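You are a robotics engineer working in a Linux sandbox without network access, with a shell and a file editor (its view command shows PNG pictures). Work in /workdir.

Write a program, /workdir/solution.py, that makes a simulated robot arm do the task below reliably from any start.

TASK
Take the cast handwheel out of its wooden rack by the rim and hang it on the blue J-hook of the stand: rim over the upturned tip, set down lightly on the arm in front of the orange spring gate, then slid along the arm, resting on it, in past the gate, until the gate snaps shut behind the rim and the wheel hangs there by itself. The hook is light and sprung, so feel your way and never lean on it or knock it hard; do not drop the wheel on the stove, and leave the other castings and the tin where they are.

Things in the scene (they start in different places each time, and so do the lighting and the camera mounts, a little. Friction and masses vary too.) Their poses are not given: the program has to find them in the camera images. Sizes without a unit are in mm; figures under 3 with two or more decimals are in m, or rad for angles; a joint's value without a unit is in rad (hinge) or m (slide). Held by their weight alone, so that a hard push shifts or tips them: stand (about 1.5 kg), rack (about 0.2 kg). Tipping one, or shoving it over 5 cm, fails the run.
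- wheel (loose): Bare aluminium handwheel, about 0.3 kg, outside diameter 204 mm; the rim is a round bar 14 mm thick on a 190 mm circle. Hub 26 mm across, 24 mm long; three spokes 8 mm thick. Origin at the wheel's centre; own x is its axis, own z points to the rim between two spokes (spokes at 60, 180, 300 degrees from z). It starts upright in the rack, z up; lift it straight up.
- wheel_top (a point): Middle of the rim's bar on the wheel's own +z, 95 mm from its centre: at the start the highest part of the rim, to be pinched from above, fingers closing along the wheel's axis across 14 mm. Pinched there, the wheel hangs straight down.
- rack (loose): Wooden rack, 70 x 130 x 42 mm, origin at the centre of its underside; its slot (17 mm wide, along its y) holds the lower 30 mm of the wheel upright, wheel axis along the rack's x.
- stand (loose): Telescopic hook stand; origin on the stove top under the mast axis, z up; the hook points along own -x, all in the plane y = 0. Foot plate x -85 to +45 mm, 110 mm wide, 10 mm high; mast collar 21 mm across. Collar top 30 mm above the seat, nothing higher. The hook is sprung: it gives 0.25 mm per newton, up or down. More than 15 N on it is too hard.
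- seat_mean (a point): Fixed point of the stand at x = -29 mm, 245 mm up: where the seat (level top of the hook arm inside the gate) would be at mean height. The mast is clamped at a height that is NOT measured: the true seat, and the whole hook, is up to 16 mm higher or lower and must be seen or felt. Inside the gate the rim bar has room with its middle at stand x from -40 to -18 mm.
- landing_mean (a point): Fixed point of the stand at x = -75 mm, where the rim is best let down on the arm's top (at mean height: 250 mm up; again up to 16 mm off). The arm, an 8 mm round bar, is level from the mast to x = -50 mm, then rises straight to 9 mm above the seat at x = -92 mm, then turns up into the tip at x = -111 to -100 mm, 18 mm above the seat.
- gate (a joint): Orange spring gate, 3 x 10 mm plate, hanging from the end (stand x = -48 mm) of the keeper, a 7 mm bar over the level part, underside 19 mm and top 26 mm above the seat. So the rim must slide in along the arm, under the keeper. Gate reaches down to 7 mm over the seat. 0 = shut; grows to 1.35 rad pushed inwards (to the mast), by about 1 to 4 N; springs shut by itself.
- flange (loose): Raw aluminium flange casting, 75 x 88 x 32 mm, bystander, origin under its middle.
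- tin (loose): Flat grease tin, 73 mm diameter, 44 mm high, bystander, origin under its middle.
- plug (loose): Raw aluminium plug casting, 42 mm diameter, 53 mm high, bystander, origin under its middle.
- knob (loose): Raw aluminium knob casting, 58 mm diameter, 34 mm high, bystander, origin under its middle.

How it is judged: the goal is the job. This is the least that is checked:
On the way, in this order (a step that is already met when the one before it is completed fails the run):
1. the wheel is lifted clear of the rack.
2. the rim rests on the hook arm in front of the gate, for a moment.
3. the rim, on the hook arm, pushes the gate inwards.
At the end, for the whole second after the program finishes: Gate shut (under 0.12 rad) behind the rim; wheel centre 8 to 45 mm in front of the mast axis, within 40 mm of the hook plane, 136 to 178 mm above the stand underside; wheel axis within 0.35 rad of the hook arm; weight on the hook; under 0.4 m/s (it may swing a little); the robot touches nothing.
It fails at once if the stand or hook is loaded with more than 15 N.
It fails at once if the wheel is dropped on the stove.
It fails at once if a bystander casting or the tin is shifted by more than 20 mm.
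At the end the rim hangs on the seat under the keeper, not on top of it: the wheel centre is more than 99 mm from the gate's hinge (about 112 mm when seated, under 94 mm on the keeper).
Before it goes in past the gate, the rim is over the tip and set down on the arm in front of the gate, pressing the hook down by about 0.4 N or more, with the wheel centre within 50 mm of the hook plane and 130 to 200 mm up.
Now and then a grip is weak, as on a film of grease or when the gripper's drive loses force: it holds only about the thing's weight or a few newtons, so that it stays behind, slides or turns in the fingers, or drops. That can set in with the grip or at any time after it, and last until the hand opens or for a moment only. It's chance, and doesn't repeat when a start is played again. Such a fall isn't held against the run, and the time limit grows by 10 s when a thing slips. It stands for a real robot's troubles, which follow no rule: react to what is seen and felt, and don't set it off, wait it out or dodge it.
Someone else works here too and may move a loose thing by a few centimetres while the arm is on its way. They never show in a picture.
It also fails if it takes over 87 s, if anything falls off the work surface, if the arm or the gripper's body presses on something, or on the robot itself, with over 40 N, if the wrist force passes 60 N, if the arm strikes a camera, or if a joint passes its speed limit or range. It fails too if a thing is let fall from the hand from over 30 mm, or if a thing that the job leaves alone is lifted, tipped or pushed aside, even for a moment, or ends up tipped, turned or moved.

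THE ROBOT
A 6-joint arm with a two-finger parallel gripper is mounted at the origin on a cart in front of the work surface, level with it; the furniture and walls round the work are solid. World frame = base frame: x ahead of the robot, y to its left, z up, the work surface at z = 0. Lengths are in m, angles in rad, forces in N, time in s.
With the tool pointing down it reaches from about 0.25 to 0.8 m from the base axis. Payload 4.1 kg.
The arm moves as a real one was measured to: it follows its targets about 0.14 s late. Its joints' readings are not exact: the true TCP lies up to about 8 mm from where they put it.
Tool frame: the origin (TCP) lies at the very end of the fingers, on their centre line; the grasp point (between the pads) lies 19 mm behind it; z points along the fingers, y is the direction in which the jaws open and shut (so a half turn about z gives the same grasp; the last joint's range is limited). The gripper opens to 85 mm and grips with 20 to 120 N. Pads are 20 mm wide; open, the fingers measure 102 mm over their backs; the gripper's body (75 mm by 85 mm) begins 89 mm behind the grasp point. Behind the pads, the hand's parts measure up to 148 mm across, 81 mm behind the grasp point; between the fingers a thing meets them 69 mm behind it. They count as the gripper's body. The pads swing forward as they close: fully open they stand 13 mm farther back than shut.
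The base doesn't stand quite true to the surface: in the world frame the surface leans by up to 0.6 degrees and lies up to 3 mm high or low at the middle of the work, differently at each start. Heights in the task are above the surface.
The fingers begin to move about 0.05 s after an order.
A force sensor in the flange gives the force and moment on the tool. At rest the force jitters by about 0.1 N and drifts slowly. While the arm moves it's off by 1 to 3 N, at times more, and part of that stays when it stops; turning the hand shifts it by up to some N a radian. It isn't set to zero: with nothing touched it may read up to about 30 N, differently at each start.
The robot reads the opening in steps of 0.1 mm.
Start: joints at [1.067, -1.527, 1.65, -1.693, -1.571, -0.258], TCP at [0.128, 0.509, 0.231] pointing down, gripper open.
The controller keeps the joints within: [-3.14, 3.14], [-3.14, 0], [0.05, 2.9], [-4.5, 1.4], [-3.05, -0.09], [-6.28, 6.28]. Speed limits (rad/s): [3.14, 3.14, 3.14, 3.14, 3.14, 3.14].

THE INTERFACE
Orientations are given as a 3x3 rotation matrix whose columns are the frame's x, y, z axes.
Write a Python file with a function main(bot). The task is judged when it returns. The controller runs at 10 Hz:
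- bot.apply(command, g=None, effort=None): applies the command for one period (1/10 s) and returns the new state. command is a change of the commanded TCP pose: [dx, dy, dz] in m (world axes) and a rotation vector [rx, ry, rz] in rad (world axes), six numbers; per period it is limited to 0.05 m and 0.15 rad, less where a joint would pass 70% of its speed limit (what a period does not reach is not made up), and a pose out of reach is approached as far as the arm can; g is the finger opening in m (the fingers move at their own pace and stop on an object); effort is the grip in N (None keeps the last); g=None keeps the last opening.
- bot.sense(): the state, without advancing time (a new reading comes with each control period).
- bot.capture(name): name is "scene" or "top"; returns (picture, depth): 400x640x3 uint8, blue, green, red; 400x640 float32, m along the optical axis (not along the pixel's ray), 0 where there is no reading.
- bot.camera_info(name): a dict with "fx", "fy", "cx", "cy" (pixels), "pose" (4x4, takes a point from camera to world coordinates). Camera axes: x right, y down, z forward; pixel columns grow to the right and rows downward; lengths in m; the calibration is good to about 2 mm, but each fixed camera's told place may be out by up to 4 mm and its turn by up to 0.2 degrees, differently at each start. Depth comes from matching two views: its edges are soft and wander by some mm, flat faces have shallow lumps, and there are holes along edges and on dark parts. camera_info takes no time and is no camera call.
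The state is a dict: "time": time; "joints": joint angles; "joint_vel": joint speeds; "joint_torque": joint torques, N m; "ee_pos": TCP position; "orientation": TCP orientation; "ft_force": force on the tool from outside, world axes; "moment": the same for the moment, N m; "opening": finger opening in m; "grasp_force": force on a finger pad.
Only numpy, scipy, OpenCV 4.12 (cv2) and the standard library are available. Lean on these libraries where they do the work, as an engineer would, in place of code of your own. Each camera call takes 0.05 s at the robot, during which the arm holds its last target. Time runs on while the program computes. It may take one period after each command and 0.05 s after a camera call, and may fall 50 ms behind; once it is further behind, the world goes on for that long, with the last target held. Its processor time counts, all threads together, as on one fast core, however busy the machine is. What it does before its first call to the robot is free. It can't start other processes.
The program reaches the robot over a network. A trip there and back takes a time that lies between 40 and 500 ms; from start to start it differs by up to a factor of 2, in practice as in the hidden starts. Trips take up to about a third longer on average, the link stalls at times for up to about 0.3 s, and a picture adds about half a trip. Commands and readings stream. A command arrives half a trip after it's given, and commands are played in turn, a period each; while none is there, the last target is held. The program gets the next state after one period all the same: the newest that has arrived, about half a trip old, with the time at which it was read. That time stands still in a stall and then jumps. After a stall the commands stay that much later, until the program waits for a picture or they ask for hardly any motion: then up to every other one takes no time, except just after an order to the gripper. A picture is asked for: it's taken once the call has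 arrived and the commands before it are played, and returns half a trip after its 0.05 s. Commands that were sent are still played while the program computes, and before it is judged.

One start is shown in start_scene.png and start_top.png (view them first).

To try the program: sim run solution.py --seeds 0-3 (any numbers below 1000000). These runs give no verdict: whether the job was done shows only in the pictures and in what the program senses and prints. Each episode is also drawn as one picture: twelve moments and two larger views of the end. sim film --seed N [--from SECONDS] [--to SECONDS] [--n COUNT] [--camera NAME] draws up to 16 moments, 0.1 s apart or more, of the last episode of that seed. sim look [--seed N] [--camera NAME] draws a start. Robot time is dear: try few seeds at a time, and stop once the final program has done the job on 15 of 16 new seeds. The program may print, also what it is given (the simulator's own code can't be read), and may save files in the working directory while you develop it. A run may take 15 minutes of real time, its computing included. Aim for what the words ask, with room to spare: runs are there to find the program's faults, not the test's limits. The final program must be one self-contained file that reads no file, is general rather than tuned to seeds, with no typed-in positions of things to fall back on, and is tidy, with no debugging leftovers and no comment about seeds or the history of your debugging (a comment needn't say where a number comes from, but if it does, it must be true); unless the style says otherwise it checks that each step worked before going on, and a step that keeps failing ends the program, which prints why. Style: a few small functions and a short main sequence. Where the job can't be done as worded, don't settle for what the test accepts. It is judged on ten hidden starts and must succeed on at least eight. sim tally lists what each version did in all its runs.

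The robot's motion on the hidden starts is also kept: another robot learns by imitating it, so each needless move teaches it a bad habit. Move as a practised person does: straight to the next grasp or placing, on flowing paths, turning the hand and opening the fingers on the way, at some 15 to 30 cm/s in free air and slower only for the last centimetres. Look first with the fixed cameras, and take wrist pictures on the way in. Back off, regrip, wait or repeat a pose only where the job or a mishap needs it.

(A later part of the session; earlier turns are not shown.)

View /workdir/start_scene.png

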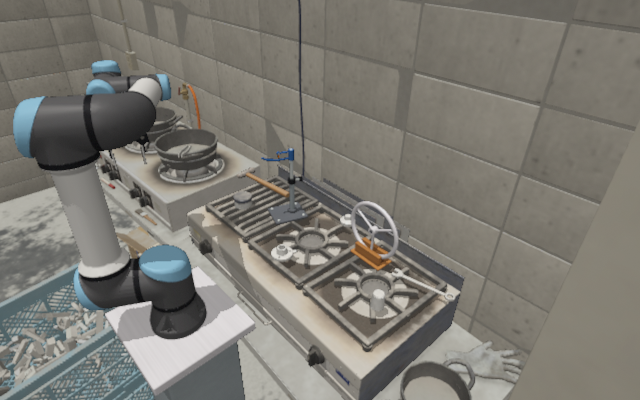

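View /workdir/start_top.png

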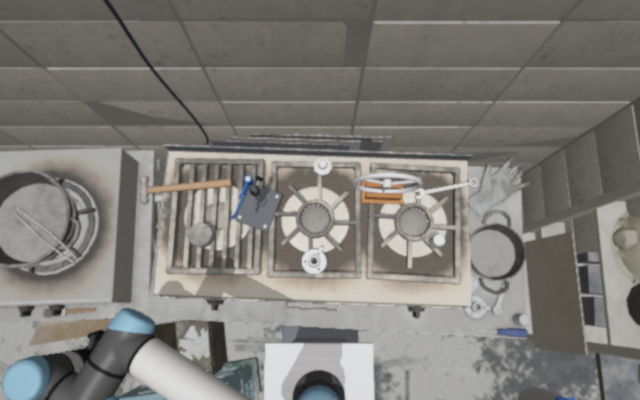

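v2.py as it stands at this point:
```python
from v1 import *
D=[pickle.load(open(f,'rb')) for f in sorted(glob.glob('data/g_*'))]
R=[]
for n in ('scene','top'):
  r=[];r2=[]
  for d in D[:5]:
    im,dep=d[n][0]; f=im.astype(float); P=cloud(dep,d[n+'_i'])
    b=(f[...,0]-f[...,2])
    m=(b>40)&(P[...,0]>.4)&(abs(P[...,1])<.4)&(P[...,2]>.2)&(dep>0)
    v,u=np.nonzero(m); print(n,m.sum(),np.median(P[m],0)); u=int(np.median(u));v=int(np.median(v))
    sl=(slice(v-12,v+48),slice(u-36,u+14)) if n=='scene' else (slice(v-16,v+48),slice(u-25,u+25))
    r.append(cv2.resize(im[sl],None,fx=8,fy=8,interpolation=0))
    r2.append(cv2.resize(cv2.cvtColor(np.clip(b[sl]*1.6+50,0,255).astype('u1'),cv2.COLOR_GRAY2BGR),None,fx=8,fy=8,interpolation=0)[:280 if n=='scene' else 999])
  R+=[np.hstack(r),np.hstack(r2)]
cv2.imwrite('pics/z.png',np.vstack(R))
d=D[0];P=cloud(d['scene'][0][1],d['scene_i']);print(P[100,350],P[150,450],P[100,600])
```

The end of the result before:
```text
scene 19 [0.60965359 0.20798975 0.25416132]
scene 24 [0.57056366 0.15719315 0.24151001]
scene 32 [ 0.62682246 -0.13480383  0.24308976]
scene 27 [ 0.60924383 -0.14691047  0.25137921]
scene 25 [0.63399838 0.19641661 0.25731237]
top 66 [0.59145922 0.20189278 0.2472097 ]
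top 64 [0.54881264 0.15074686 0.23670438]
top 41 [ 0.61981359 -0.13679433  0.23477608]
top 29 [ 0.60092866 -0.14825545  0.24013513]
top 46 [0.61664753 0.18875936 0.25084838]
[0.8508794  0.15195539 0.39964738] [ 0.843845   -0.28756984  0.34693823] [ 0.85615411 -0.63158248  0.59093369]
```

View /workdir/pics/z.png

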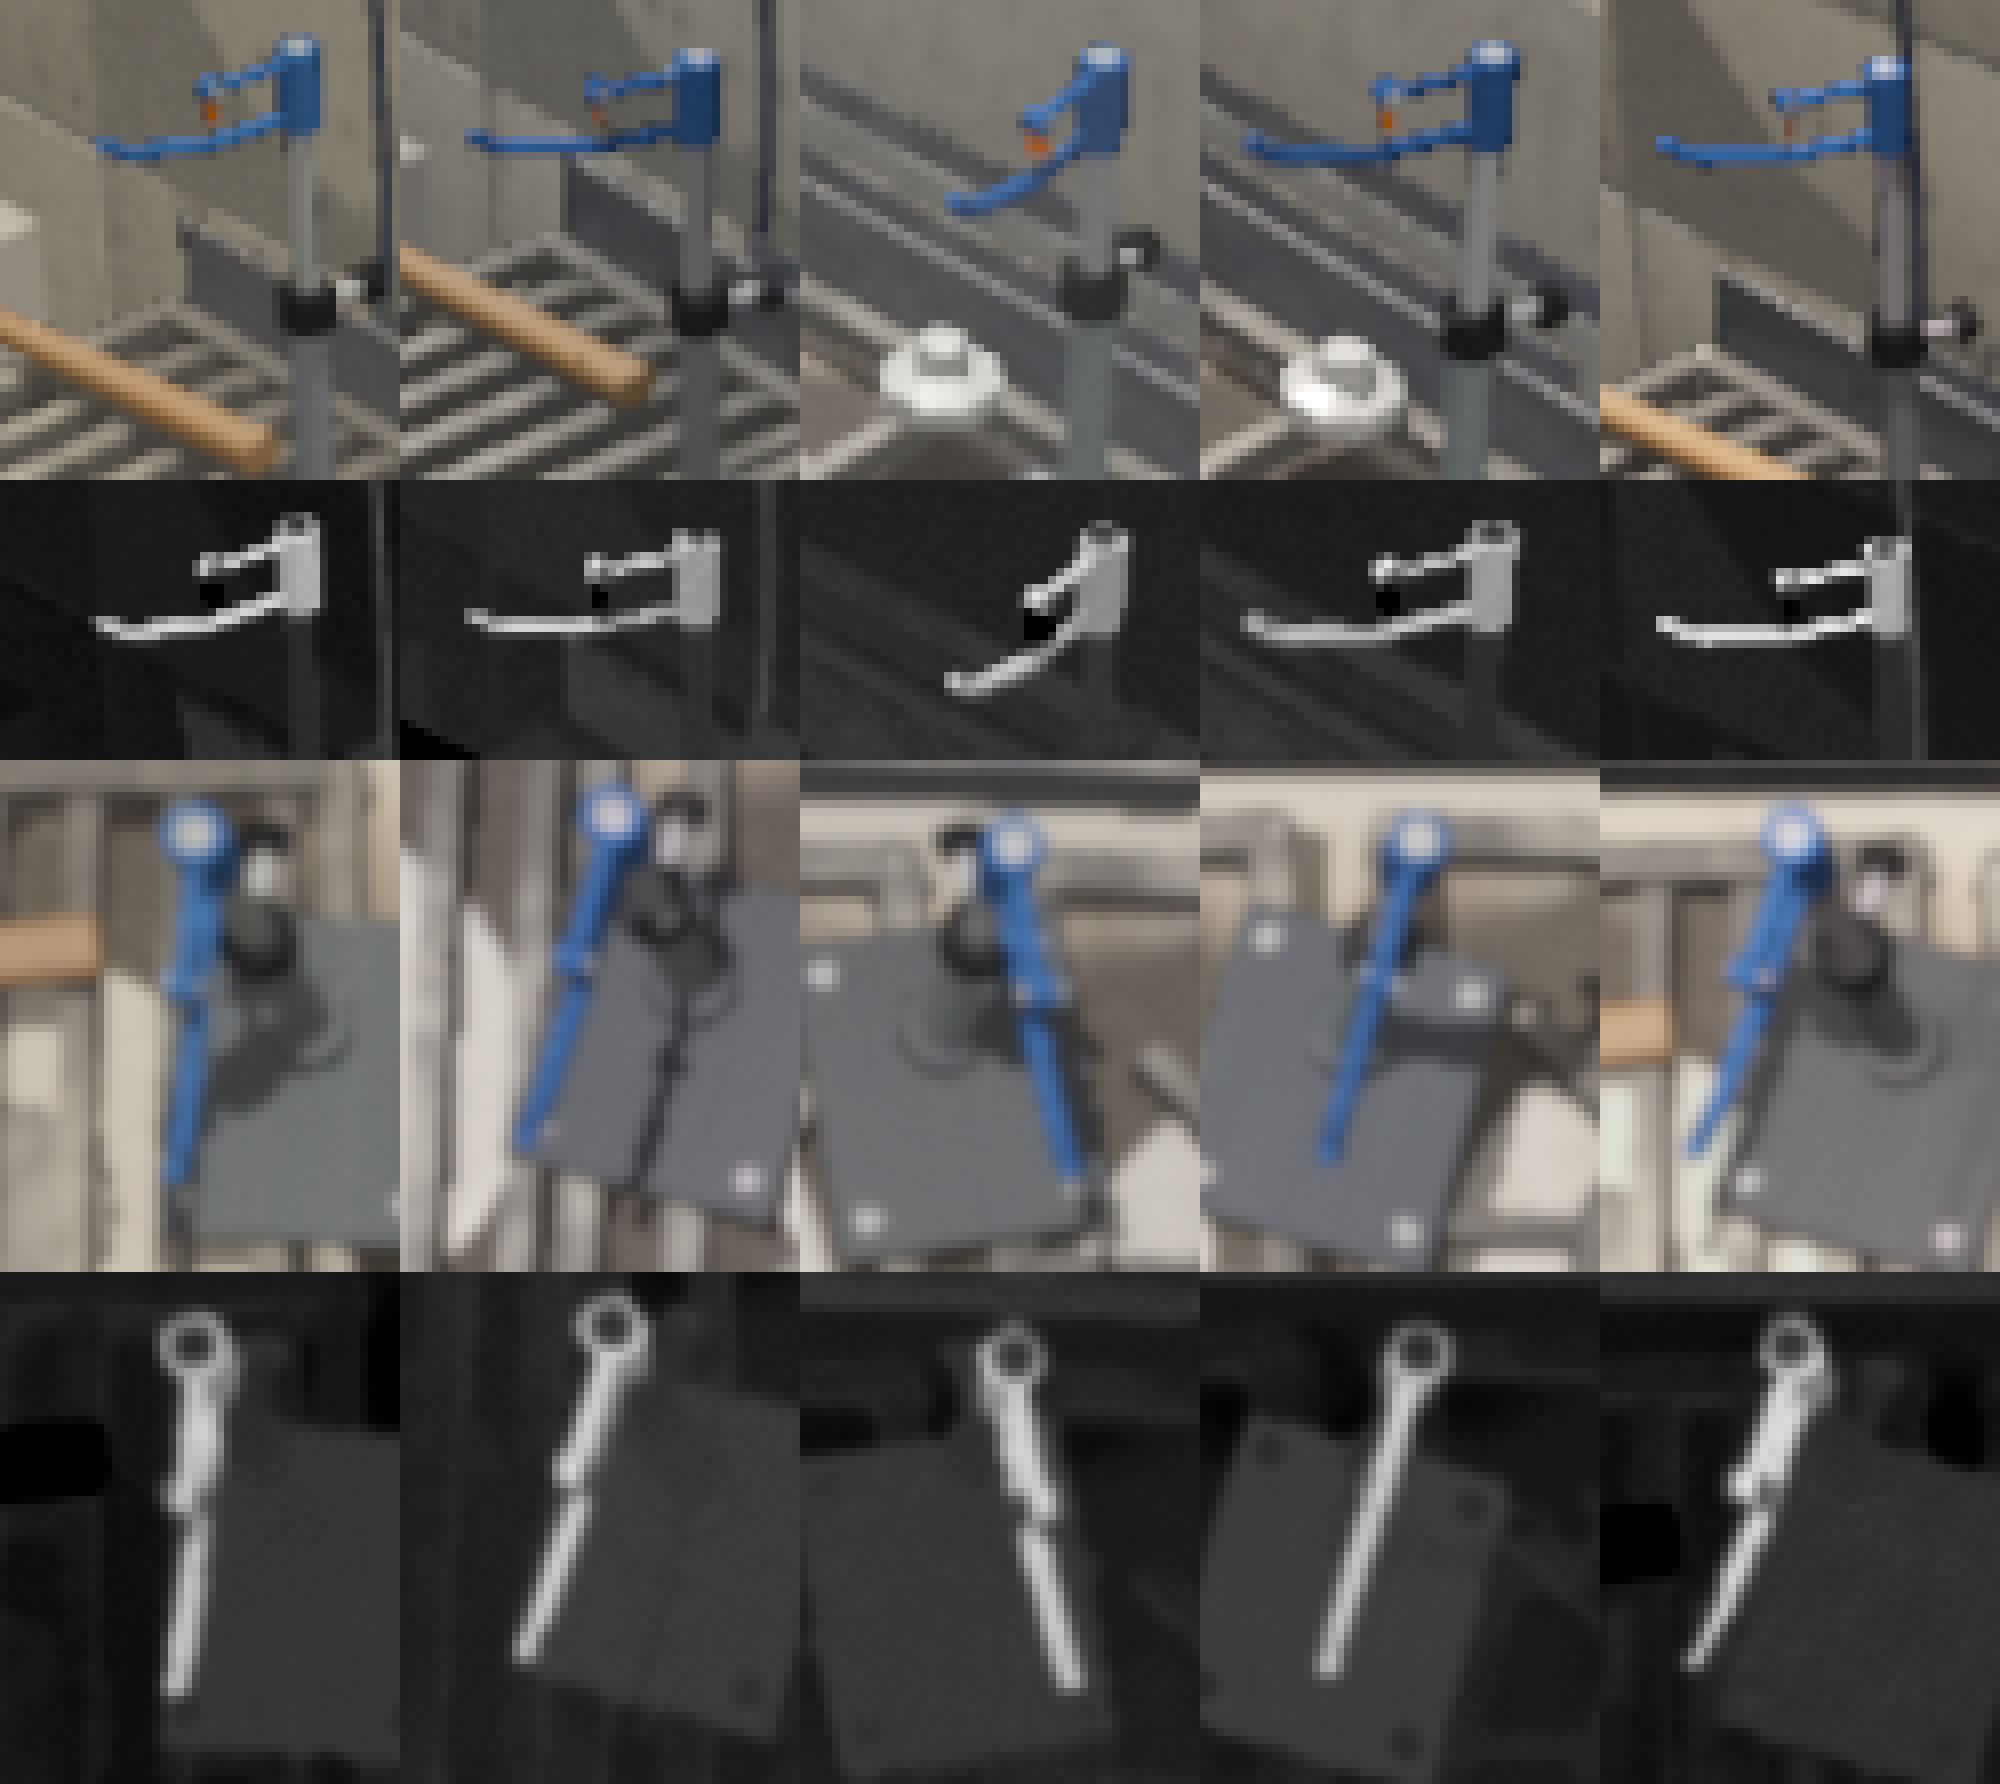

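```bash
cd /workdir; cat > vis.py <<'E'
import cv2
import numpy as np
from scipy.ndimage import map_coordinates
from scipy.optimize import least_squares
from scipy.spatial.transform import Rotation
from scipy.special import expit

cv2.setNumThreads(1)
UP = np.array([0.0, 0.0, 1.0])
RIM, BAR = 0.095, 0.007
HOOK_BARS = np.array([  # x, z of both ends and radius, from the mast axis and the seat
    [0, -4, -50, -4, 4], [-50, -4, -92, 5, 4], [-92, 5, -107, 14, 4],
    [0, 22.5, -48, 22.5, 3.5], [-47, 22.5, -48, 22.5, 5.5]]) / 1000


class Failed(Exception):
    """A step did not work."""


def unit(v):
    return v / np.linalg.norm(v, axis=-1, keepdims=True)


def heading(yaw, pitch=0.0):
    return np.array([np.cos(yaw) * np.cos(pitch), np.sin(yaw) * np.cos(pitch), np.sin(pitch)])


class View:
    def __init__(self, bot, name):
        picture, depth = bot.capture(name)
        info = bot.camera_info(name)
        self.picture = picture.astype(np.float32)
        self.focal = np.array([info["fx"], info["fy"]])
        self.centre = np.array([info["cx"], info["cy"]])
        self.turn, self.eye = info["pose"][:3, :3], info["pose"][:3, 3].copy()
        rows, cols = np.nonzero(depth)
        points = self.eye + self.rays(np.c_[cols, rows]) * depth[rows, cols, None]
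        near = np.all((points > [0.27, -0.5, -0.05]) & (points < [0.78, 0.5, 0.36]), axis=1)
        self.points, self.colours = points[near], self.picture[rows[near], cols[near]]

    def rays(self, pixels):
        return np.c_[(pixels - self.centre) / self.focal, np.ones(len(pixels))] @ self.turn.T

    def project(self, points):
        local = (points - self.eye) @ self.turn
        return local[..., :2] / local[..., 2:] * self.focal + self.centre, self.focal[0] / local[..., 2]


def hook_cover(view, pixels, seat, yaw):
    along = heading(yaw)
    a, scale = view.project(seat + HOOK_BARS[:, :1] * along + HOOK_BARS[:, 1:2] * UP)
    b, _ = view.project(seat + HOOK_BARS[:, 2:3] * along + HOOK_BARS[:, 3:4] * UP)
    offset, bar = pixels[:, None] - a, b - a
    share = np.clip((offset * bar).sum(2) / (bar * bar).sum(1), 0, 1)
    bars = (HOOK_BARS[:, 4] * scale - np.linalg.norm(offset - share[..., None] * bar, axis=2)).max(1)
    rays, eye = view.rays(pixels), view.eye - seat
    slope = rays[:, :2] / rays[:, 2:]
    at_seat = eye[:2] - slope * eye[2]
    nearest = np.clip(-(at_seat * slope).sum(1) / (slope * slope).sum(1), -0.012, 0.030)
    collar = (0.0105 - np.linalg.norm(at_seat + slope * nearest[:, None], axis=1)) * scale[0]
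    mast_end = (0.0065 - np.linalg.norm(at_seat + slope * 0.030, axis=1)) * scale[0]
    return expit(np.maximum(bars, collar) / 0.3) * expit(-mast_end / 0.4)


def find_hook(views):
    blue = np.vstack([v.points[(v.colours[:, 0] - v.colours[:, 2] > 40) & (abs(v.points[:, 2] - 0.25) < 0.045)] for v in views])
    if len(blue) < 5:
        raise Failed("the blue hook is not in sight")
    middle = np.median(blue, axis=0)
    patches = []
    for view in views:
        blueness = view.picture[..., 0] - view.picture[..., 2]
        pixel, scale = view.project(middle)
        window = cv2.circle(np.zeros(blueness.shape, np.uint8), tuple(map(int, pixel)), int(0.125 * scale), 1, -1)
        core = window & (blueness > 40)
        rows, cols = np.nonzero(cv2.dilate(core, np.ones((5, 5), np.uint8)))
        if len(rows):
            ground = 1 - cv2.dilate(core, np.ones((3, 3), np.uint8)).astype(np.float32)
            low = (cv2.blur(blueness * ground, (9, 9)) / (cv2.blur(ground, (9, 9)) + 1e-3))[rows, cols]
            high = np.maximum(cv2.dilate(blueness, np.ones((3, 3), np.uint8))[rows, cols], np.median(blueness[core > 0]))
            patches.append((view, np.c_[cols, rows], np.clip((blueness[rows, cols] - low) / (high - low), 0, 1)))
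    apart = unit(np.cross(middle - views[0].eye, middle - views[1].eye))

    def misfit(p):
        return np.concatenate([hook_cover(view, pixels, p[:3] + sign * p[4] * apart, p[3]) - cover
                               for sign, (view, pixels, cover) in zip((1, -1), patches)])

    view, pixels, cover = patches[-1]
    rays = view.rays(pixels[cover > 0.5])
    plan = view.eye + rays * (middle[2] - view.eye[2]) / rays[:, 2:]
    along = np.linalg.svd(plan - plan.mean(0), full_matrices=False)[2][0]
    along *= np.sign(along[0])
    mast = plan.mean(0) + along * (((plan - plan.mean(0)) @ along).max() - 0.014)
    fit = min((least_squares(misfit, [*(mast + dz * UP), np.arctan2(along[1], along[0]), 0], x_scale=[.003, .003, .003, .05, .003], max_nfev=30, ftol=1e-3) for dz in (0,)), key=lambda f: f.cost)
    print('hook', fit.x.round(4), np.sqrt(np.mean(fit.fun**2)).round(3), fit.nfev, len(fit.fun))
    for sign, view in zip((1, -1), views):
        view.eye -= sign * fit.x[4] * apart
        view.points -= sign * fit.x[4] * apart
    return fit.x[:3], heading(fit.x[3])


def rim_gap(points, centre, axis):
    offset = points - centre
    axial = offset @ axis
    return np.hypot(np.linalg.norm(offset - axial[:, None] * axis, axis=1) - RIM, axial)


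def rim_points(centre, axis, across):
    angle = np.linspace(0, 2 * np.pi, 120, endpoint=False)[:, None]
    other = unit(np.cross(axis, across))
    return centre + RIM * (np.cos(angle) * other + np.sin(angle) * np.cross(axis, other))


def rim_marks(view, points, reach):
    pixels, scale = view.project(points)
    normal = unit(np.roll(pixels, -1, 0) - np.roll(pixels, 1, 0))[:, ::-1] * [1, -1]
    shifts = np.arange(-reach, reach + 0.01, 0.125)
    grey = view.picture.mean(2)

    def edge(side):
        at = shifts + side * BAR * scale[:, None]
        inner, outer = (map_coordinates(grey, (pixels[:, None] + (at + d)[..., None] * normal[:, None]).T[::-1], order=1).T for d in (-0.6*side, 0.6*side))
        return np.sqrt(abs(inner - outer))

    strength = edge(1) * edge(-1)
    return pixels + shifts[strength.argmax(1), None] * normal, normal * np.clip(strength.max(1) / 25, 0, 1)[:, None]


def fit_wheel(views, centre, axis):
    across = unit(np.cross(axis, np.eye(3)[np.argmin(abs(axis))]))
    tilts = np.array([across, np.cross(axis, across)])

    def pose(p):
        return centre + p[:3], unit(axis + p[3:] @ tilts / RIM)

    cloud = np.vstack([v.points for v in views])
    cloud = cloud[(np.linalg.norm(cloud - centre, axis=1) < 0.16) & (cloud[:, 2] > 0.065)]
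    p = np.zeros(5)
    for reach in (0.035, 0.015):
        rim = cloud[rim_gap(cloud, *pose(p)) < reach]
        p = least_squares(lambda q: rim_gap(rim, *pose(q)), p, loss="cauchy", f_scale=0.007, ftol=1e-4).x
    print(' depth', len(rim), *[a.round(4) for a in pose(p)])
    for reach in (3, 2, 1.25, 1.25):
        marks = [rim_marks(v, rim_points(*pose(p), across), reach) for v in views]
        fit = least_squares(lambda q: np.concatenate([((v.project(rim_points(*pose(q), across))[0] - at) * normal).sum(1) for v, (at, normal) in zip(views, marks)]), p, loss="cauchy", f_scale=reach / 4, ftol=1e-4)
        p = fit.x
    print(' edge ', (abs(fit.fun)<.3).reshape(2,-1).mean(1).round(2), *[a.round(4) for a in pose(p)])
    return pose(p)


def find_wheel(views):
    points, colours = np.vstack([v.points for v in views]), np.vstack([v.colours for v in views])
    wood = points[(colours[:, 2] > 2.3 * colours[:, 0]) & (colours[:, 2] > 70) & (points[:, 2] < 0.06)]
    rack = np.median(wood, axis=0)
    upper = points[(np.linalg.norm(points[:, :2] - rack[:2], axis=1) < 0.12) & (points[:, 2] > 0.075) & (points[:, 2] < 0.22), :2]
    axis = np.linalg.svd(upper - upper.mean(0), full_matrices=False)[2][1]
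    print(' rack',len(wood),rack.round(3))
    return fit_wheel(views, np.r_[upper.mean(0), 0.114], np.r_[axis * np.sign(axis[0]), 0])
E
cat > t1.py <<'E'
from vis import *
import pickle,glob,time
class B:
    def __init__(s,d,k=0): s.d=d;s.k=k
    def capture(s,n): return s.d[n][s.k]
    def camera_info(s,n): return s.d[n+'_i']
def draw(v,c,ax,S=5,h=48):
    px,_=v.project(c);u,w=px.astype(int)
    im=cv2.resize(v.picture[w-h:w+h,u-h:u+h].astype('u1'),None,fx=S,fy=S,interpolation=cv2.INTER_CUBIC)
    for p in v.project(rim_points(c,ax,np.array([.1,1,.2])))[0][::2]:
        cv2.circle(im,tuple(((p-[u-h,w-h]+.5)*S).astype(int).tolist()),1,(0,0,255),-1)
    return im
if __name__=='__main__':
  T=[]
  for f in sorted(glob.glob('data/g_*')):
    d=pickle.load(open(f,'rb'))
    t=time.process_time();V=[View(B(d),n) for n in('scene','top')];t1=time.process_time()
    find_hook(V);t2=time.process_time();c,a=find_wheel(V);print(t1-t,t2-t1,time.process_time()-t2)
    T+=[draw(v,c,a) for v in V]
  cv2.imwrite('pics/z.png',np.vstack([np.hstack(T[i:i+4]) for i in range(0,16,4)]))
E
OMP_NUM_THREADS=1 python3 t1.py
```

View /workdir/pics/z.png

```text
hook [ 0.6033  0.1994  0.2546 -0.0601 -0.0027] 0.139 7 853
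 rack 735 [ 0.57  -0.173  0.023]
 depth 257 [ 0.5853 -0.1626  0.0965] [ 0.955   0.2963 -0.0142]
 edge  [0.68 0.67] [ 0.5863 -0.1678  0.1141] [ 0.9511  0.3087 -0.0115]
0.041629462000000006 0.03050979399999998 0.07225151499999999
hook [ 0.5639  0.1453  0.2456 -0.2243  0.0012] 0.146 7 865
 rack 502 [ 0.549 -0.183  0.024]
 depth 208 [ 0.5657 -0.1703  0.098 ] [ 0.9953  0.0968 -0.0064]
 edge  [0.61 0.68] [ 0.5655 -0.1716  0.1141] [0.9984 0.0555 0.0088]
0.04088958199999998 0.029450132000000018 0.07205534599999996
hook [ 6.274e-01 -1.375e-01  2.332e-01  1.606e-01  6.000e-04] 0.157 6 796
numpy/_core/fromnumeric.py:3860: RuntimeWarning: Mean of empty slice.
  return _methods._mean(a, axis=axis, dtype=dtype,
numpy/_core/_methods.py:136: RuntimeWarning: invalid value encountered in divide
  ret = um.true_divide(
/workdir/vis.py:156: RuntimeWarning: Mean of empty slice.
  axis = np.linalg.svd(upper - upper.mean(0), full_matrices=False)[2][1]
Traceback (most recent call last):
  File "/workdir/t1.py", line 18, in <module>
    find_hook(V);t2=time.process_time();c,a=find_wheel(V);print(t1-t,t2-t1,time.process_time()-t2)
                                            ~~~~~~~~~~^^^
  File "/workdir/vis.py", line 156, in find_wheel
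    axis = np.linalg.svd(upper - upper.mean(0), full_matrices=False)[2][1]
           ~~~~~~~~~~~~~~~~~~~~~~~~~~~~~~~~~~~~~~~~~~~~~~~~~~~~~~~~~~~~^^^
IndexError: index 1 is out of bounds for axis 0 with size 0
```

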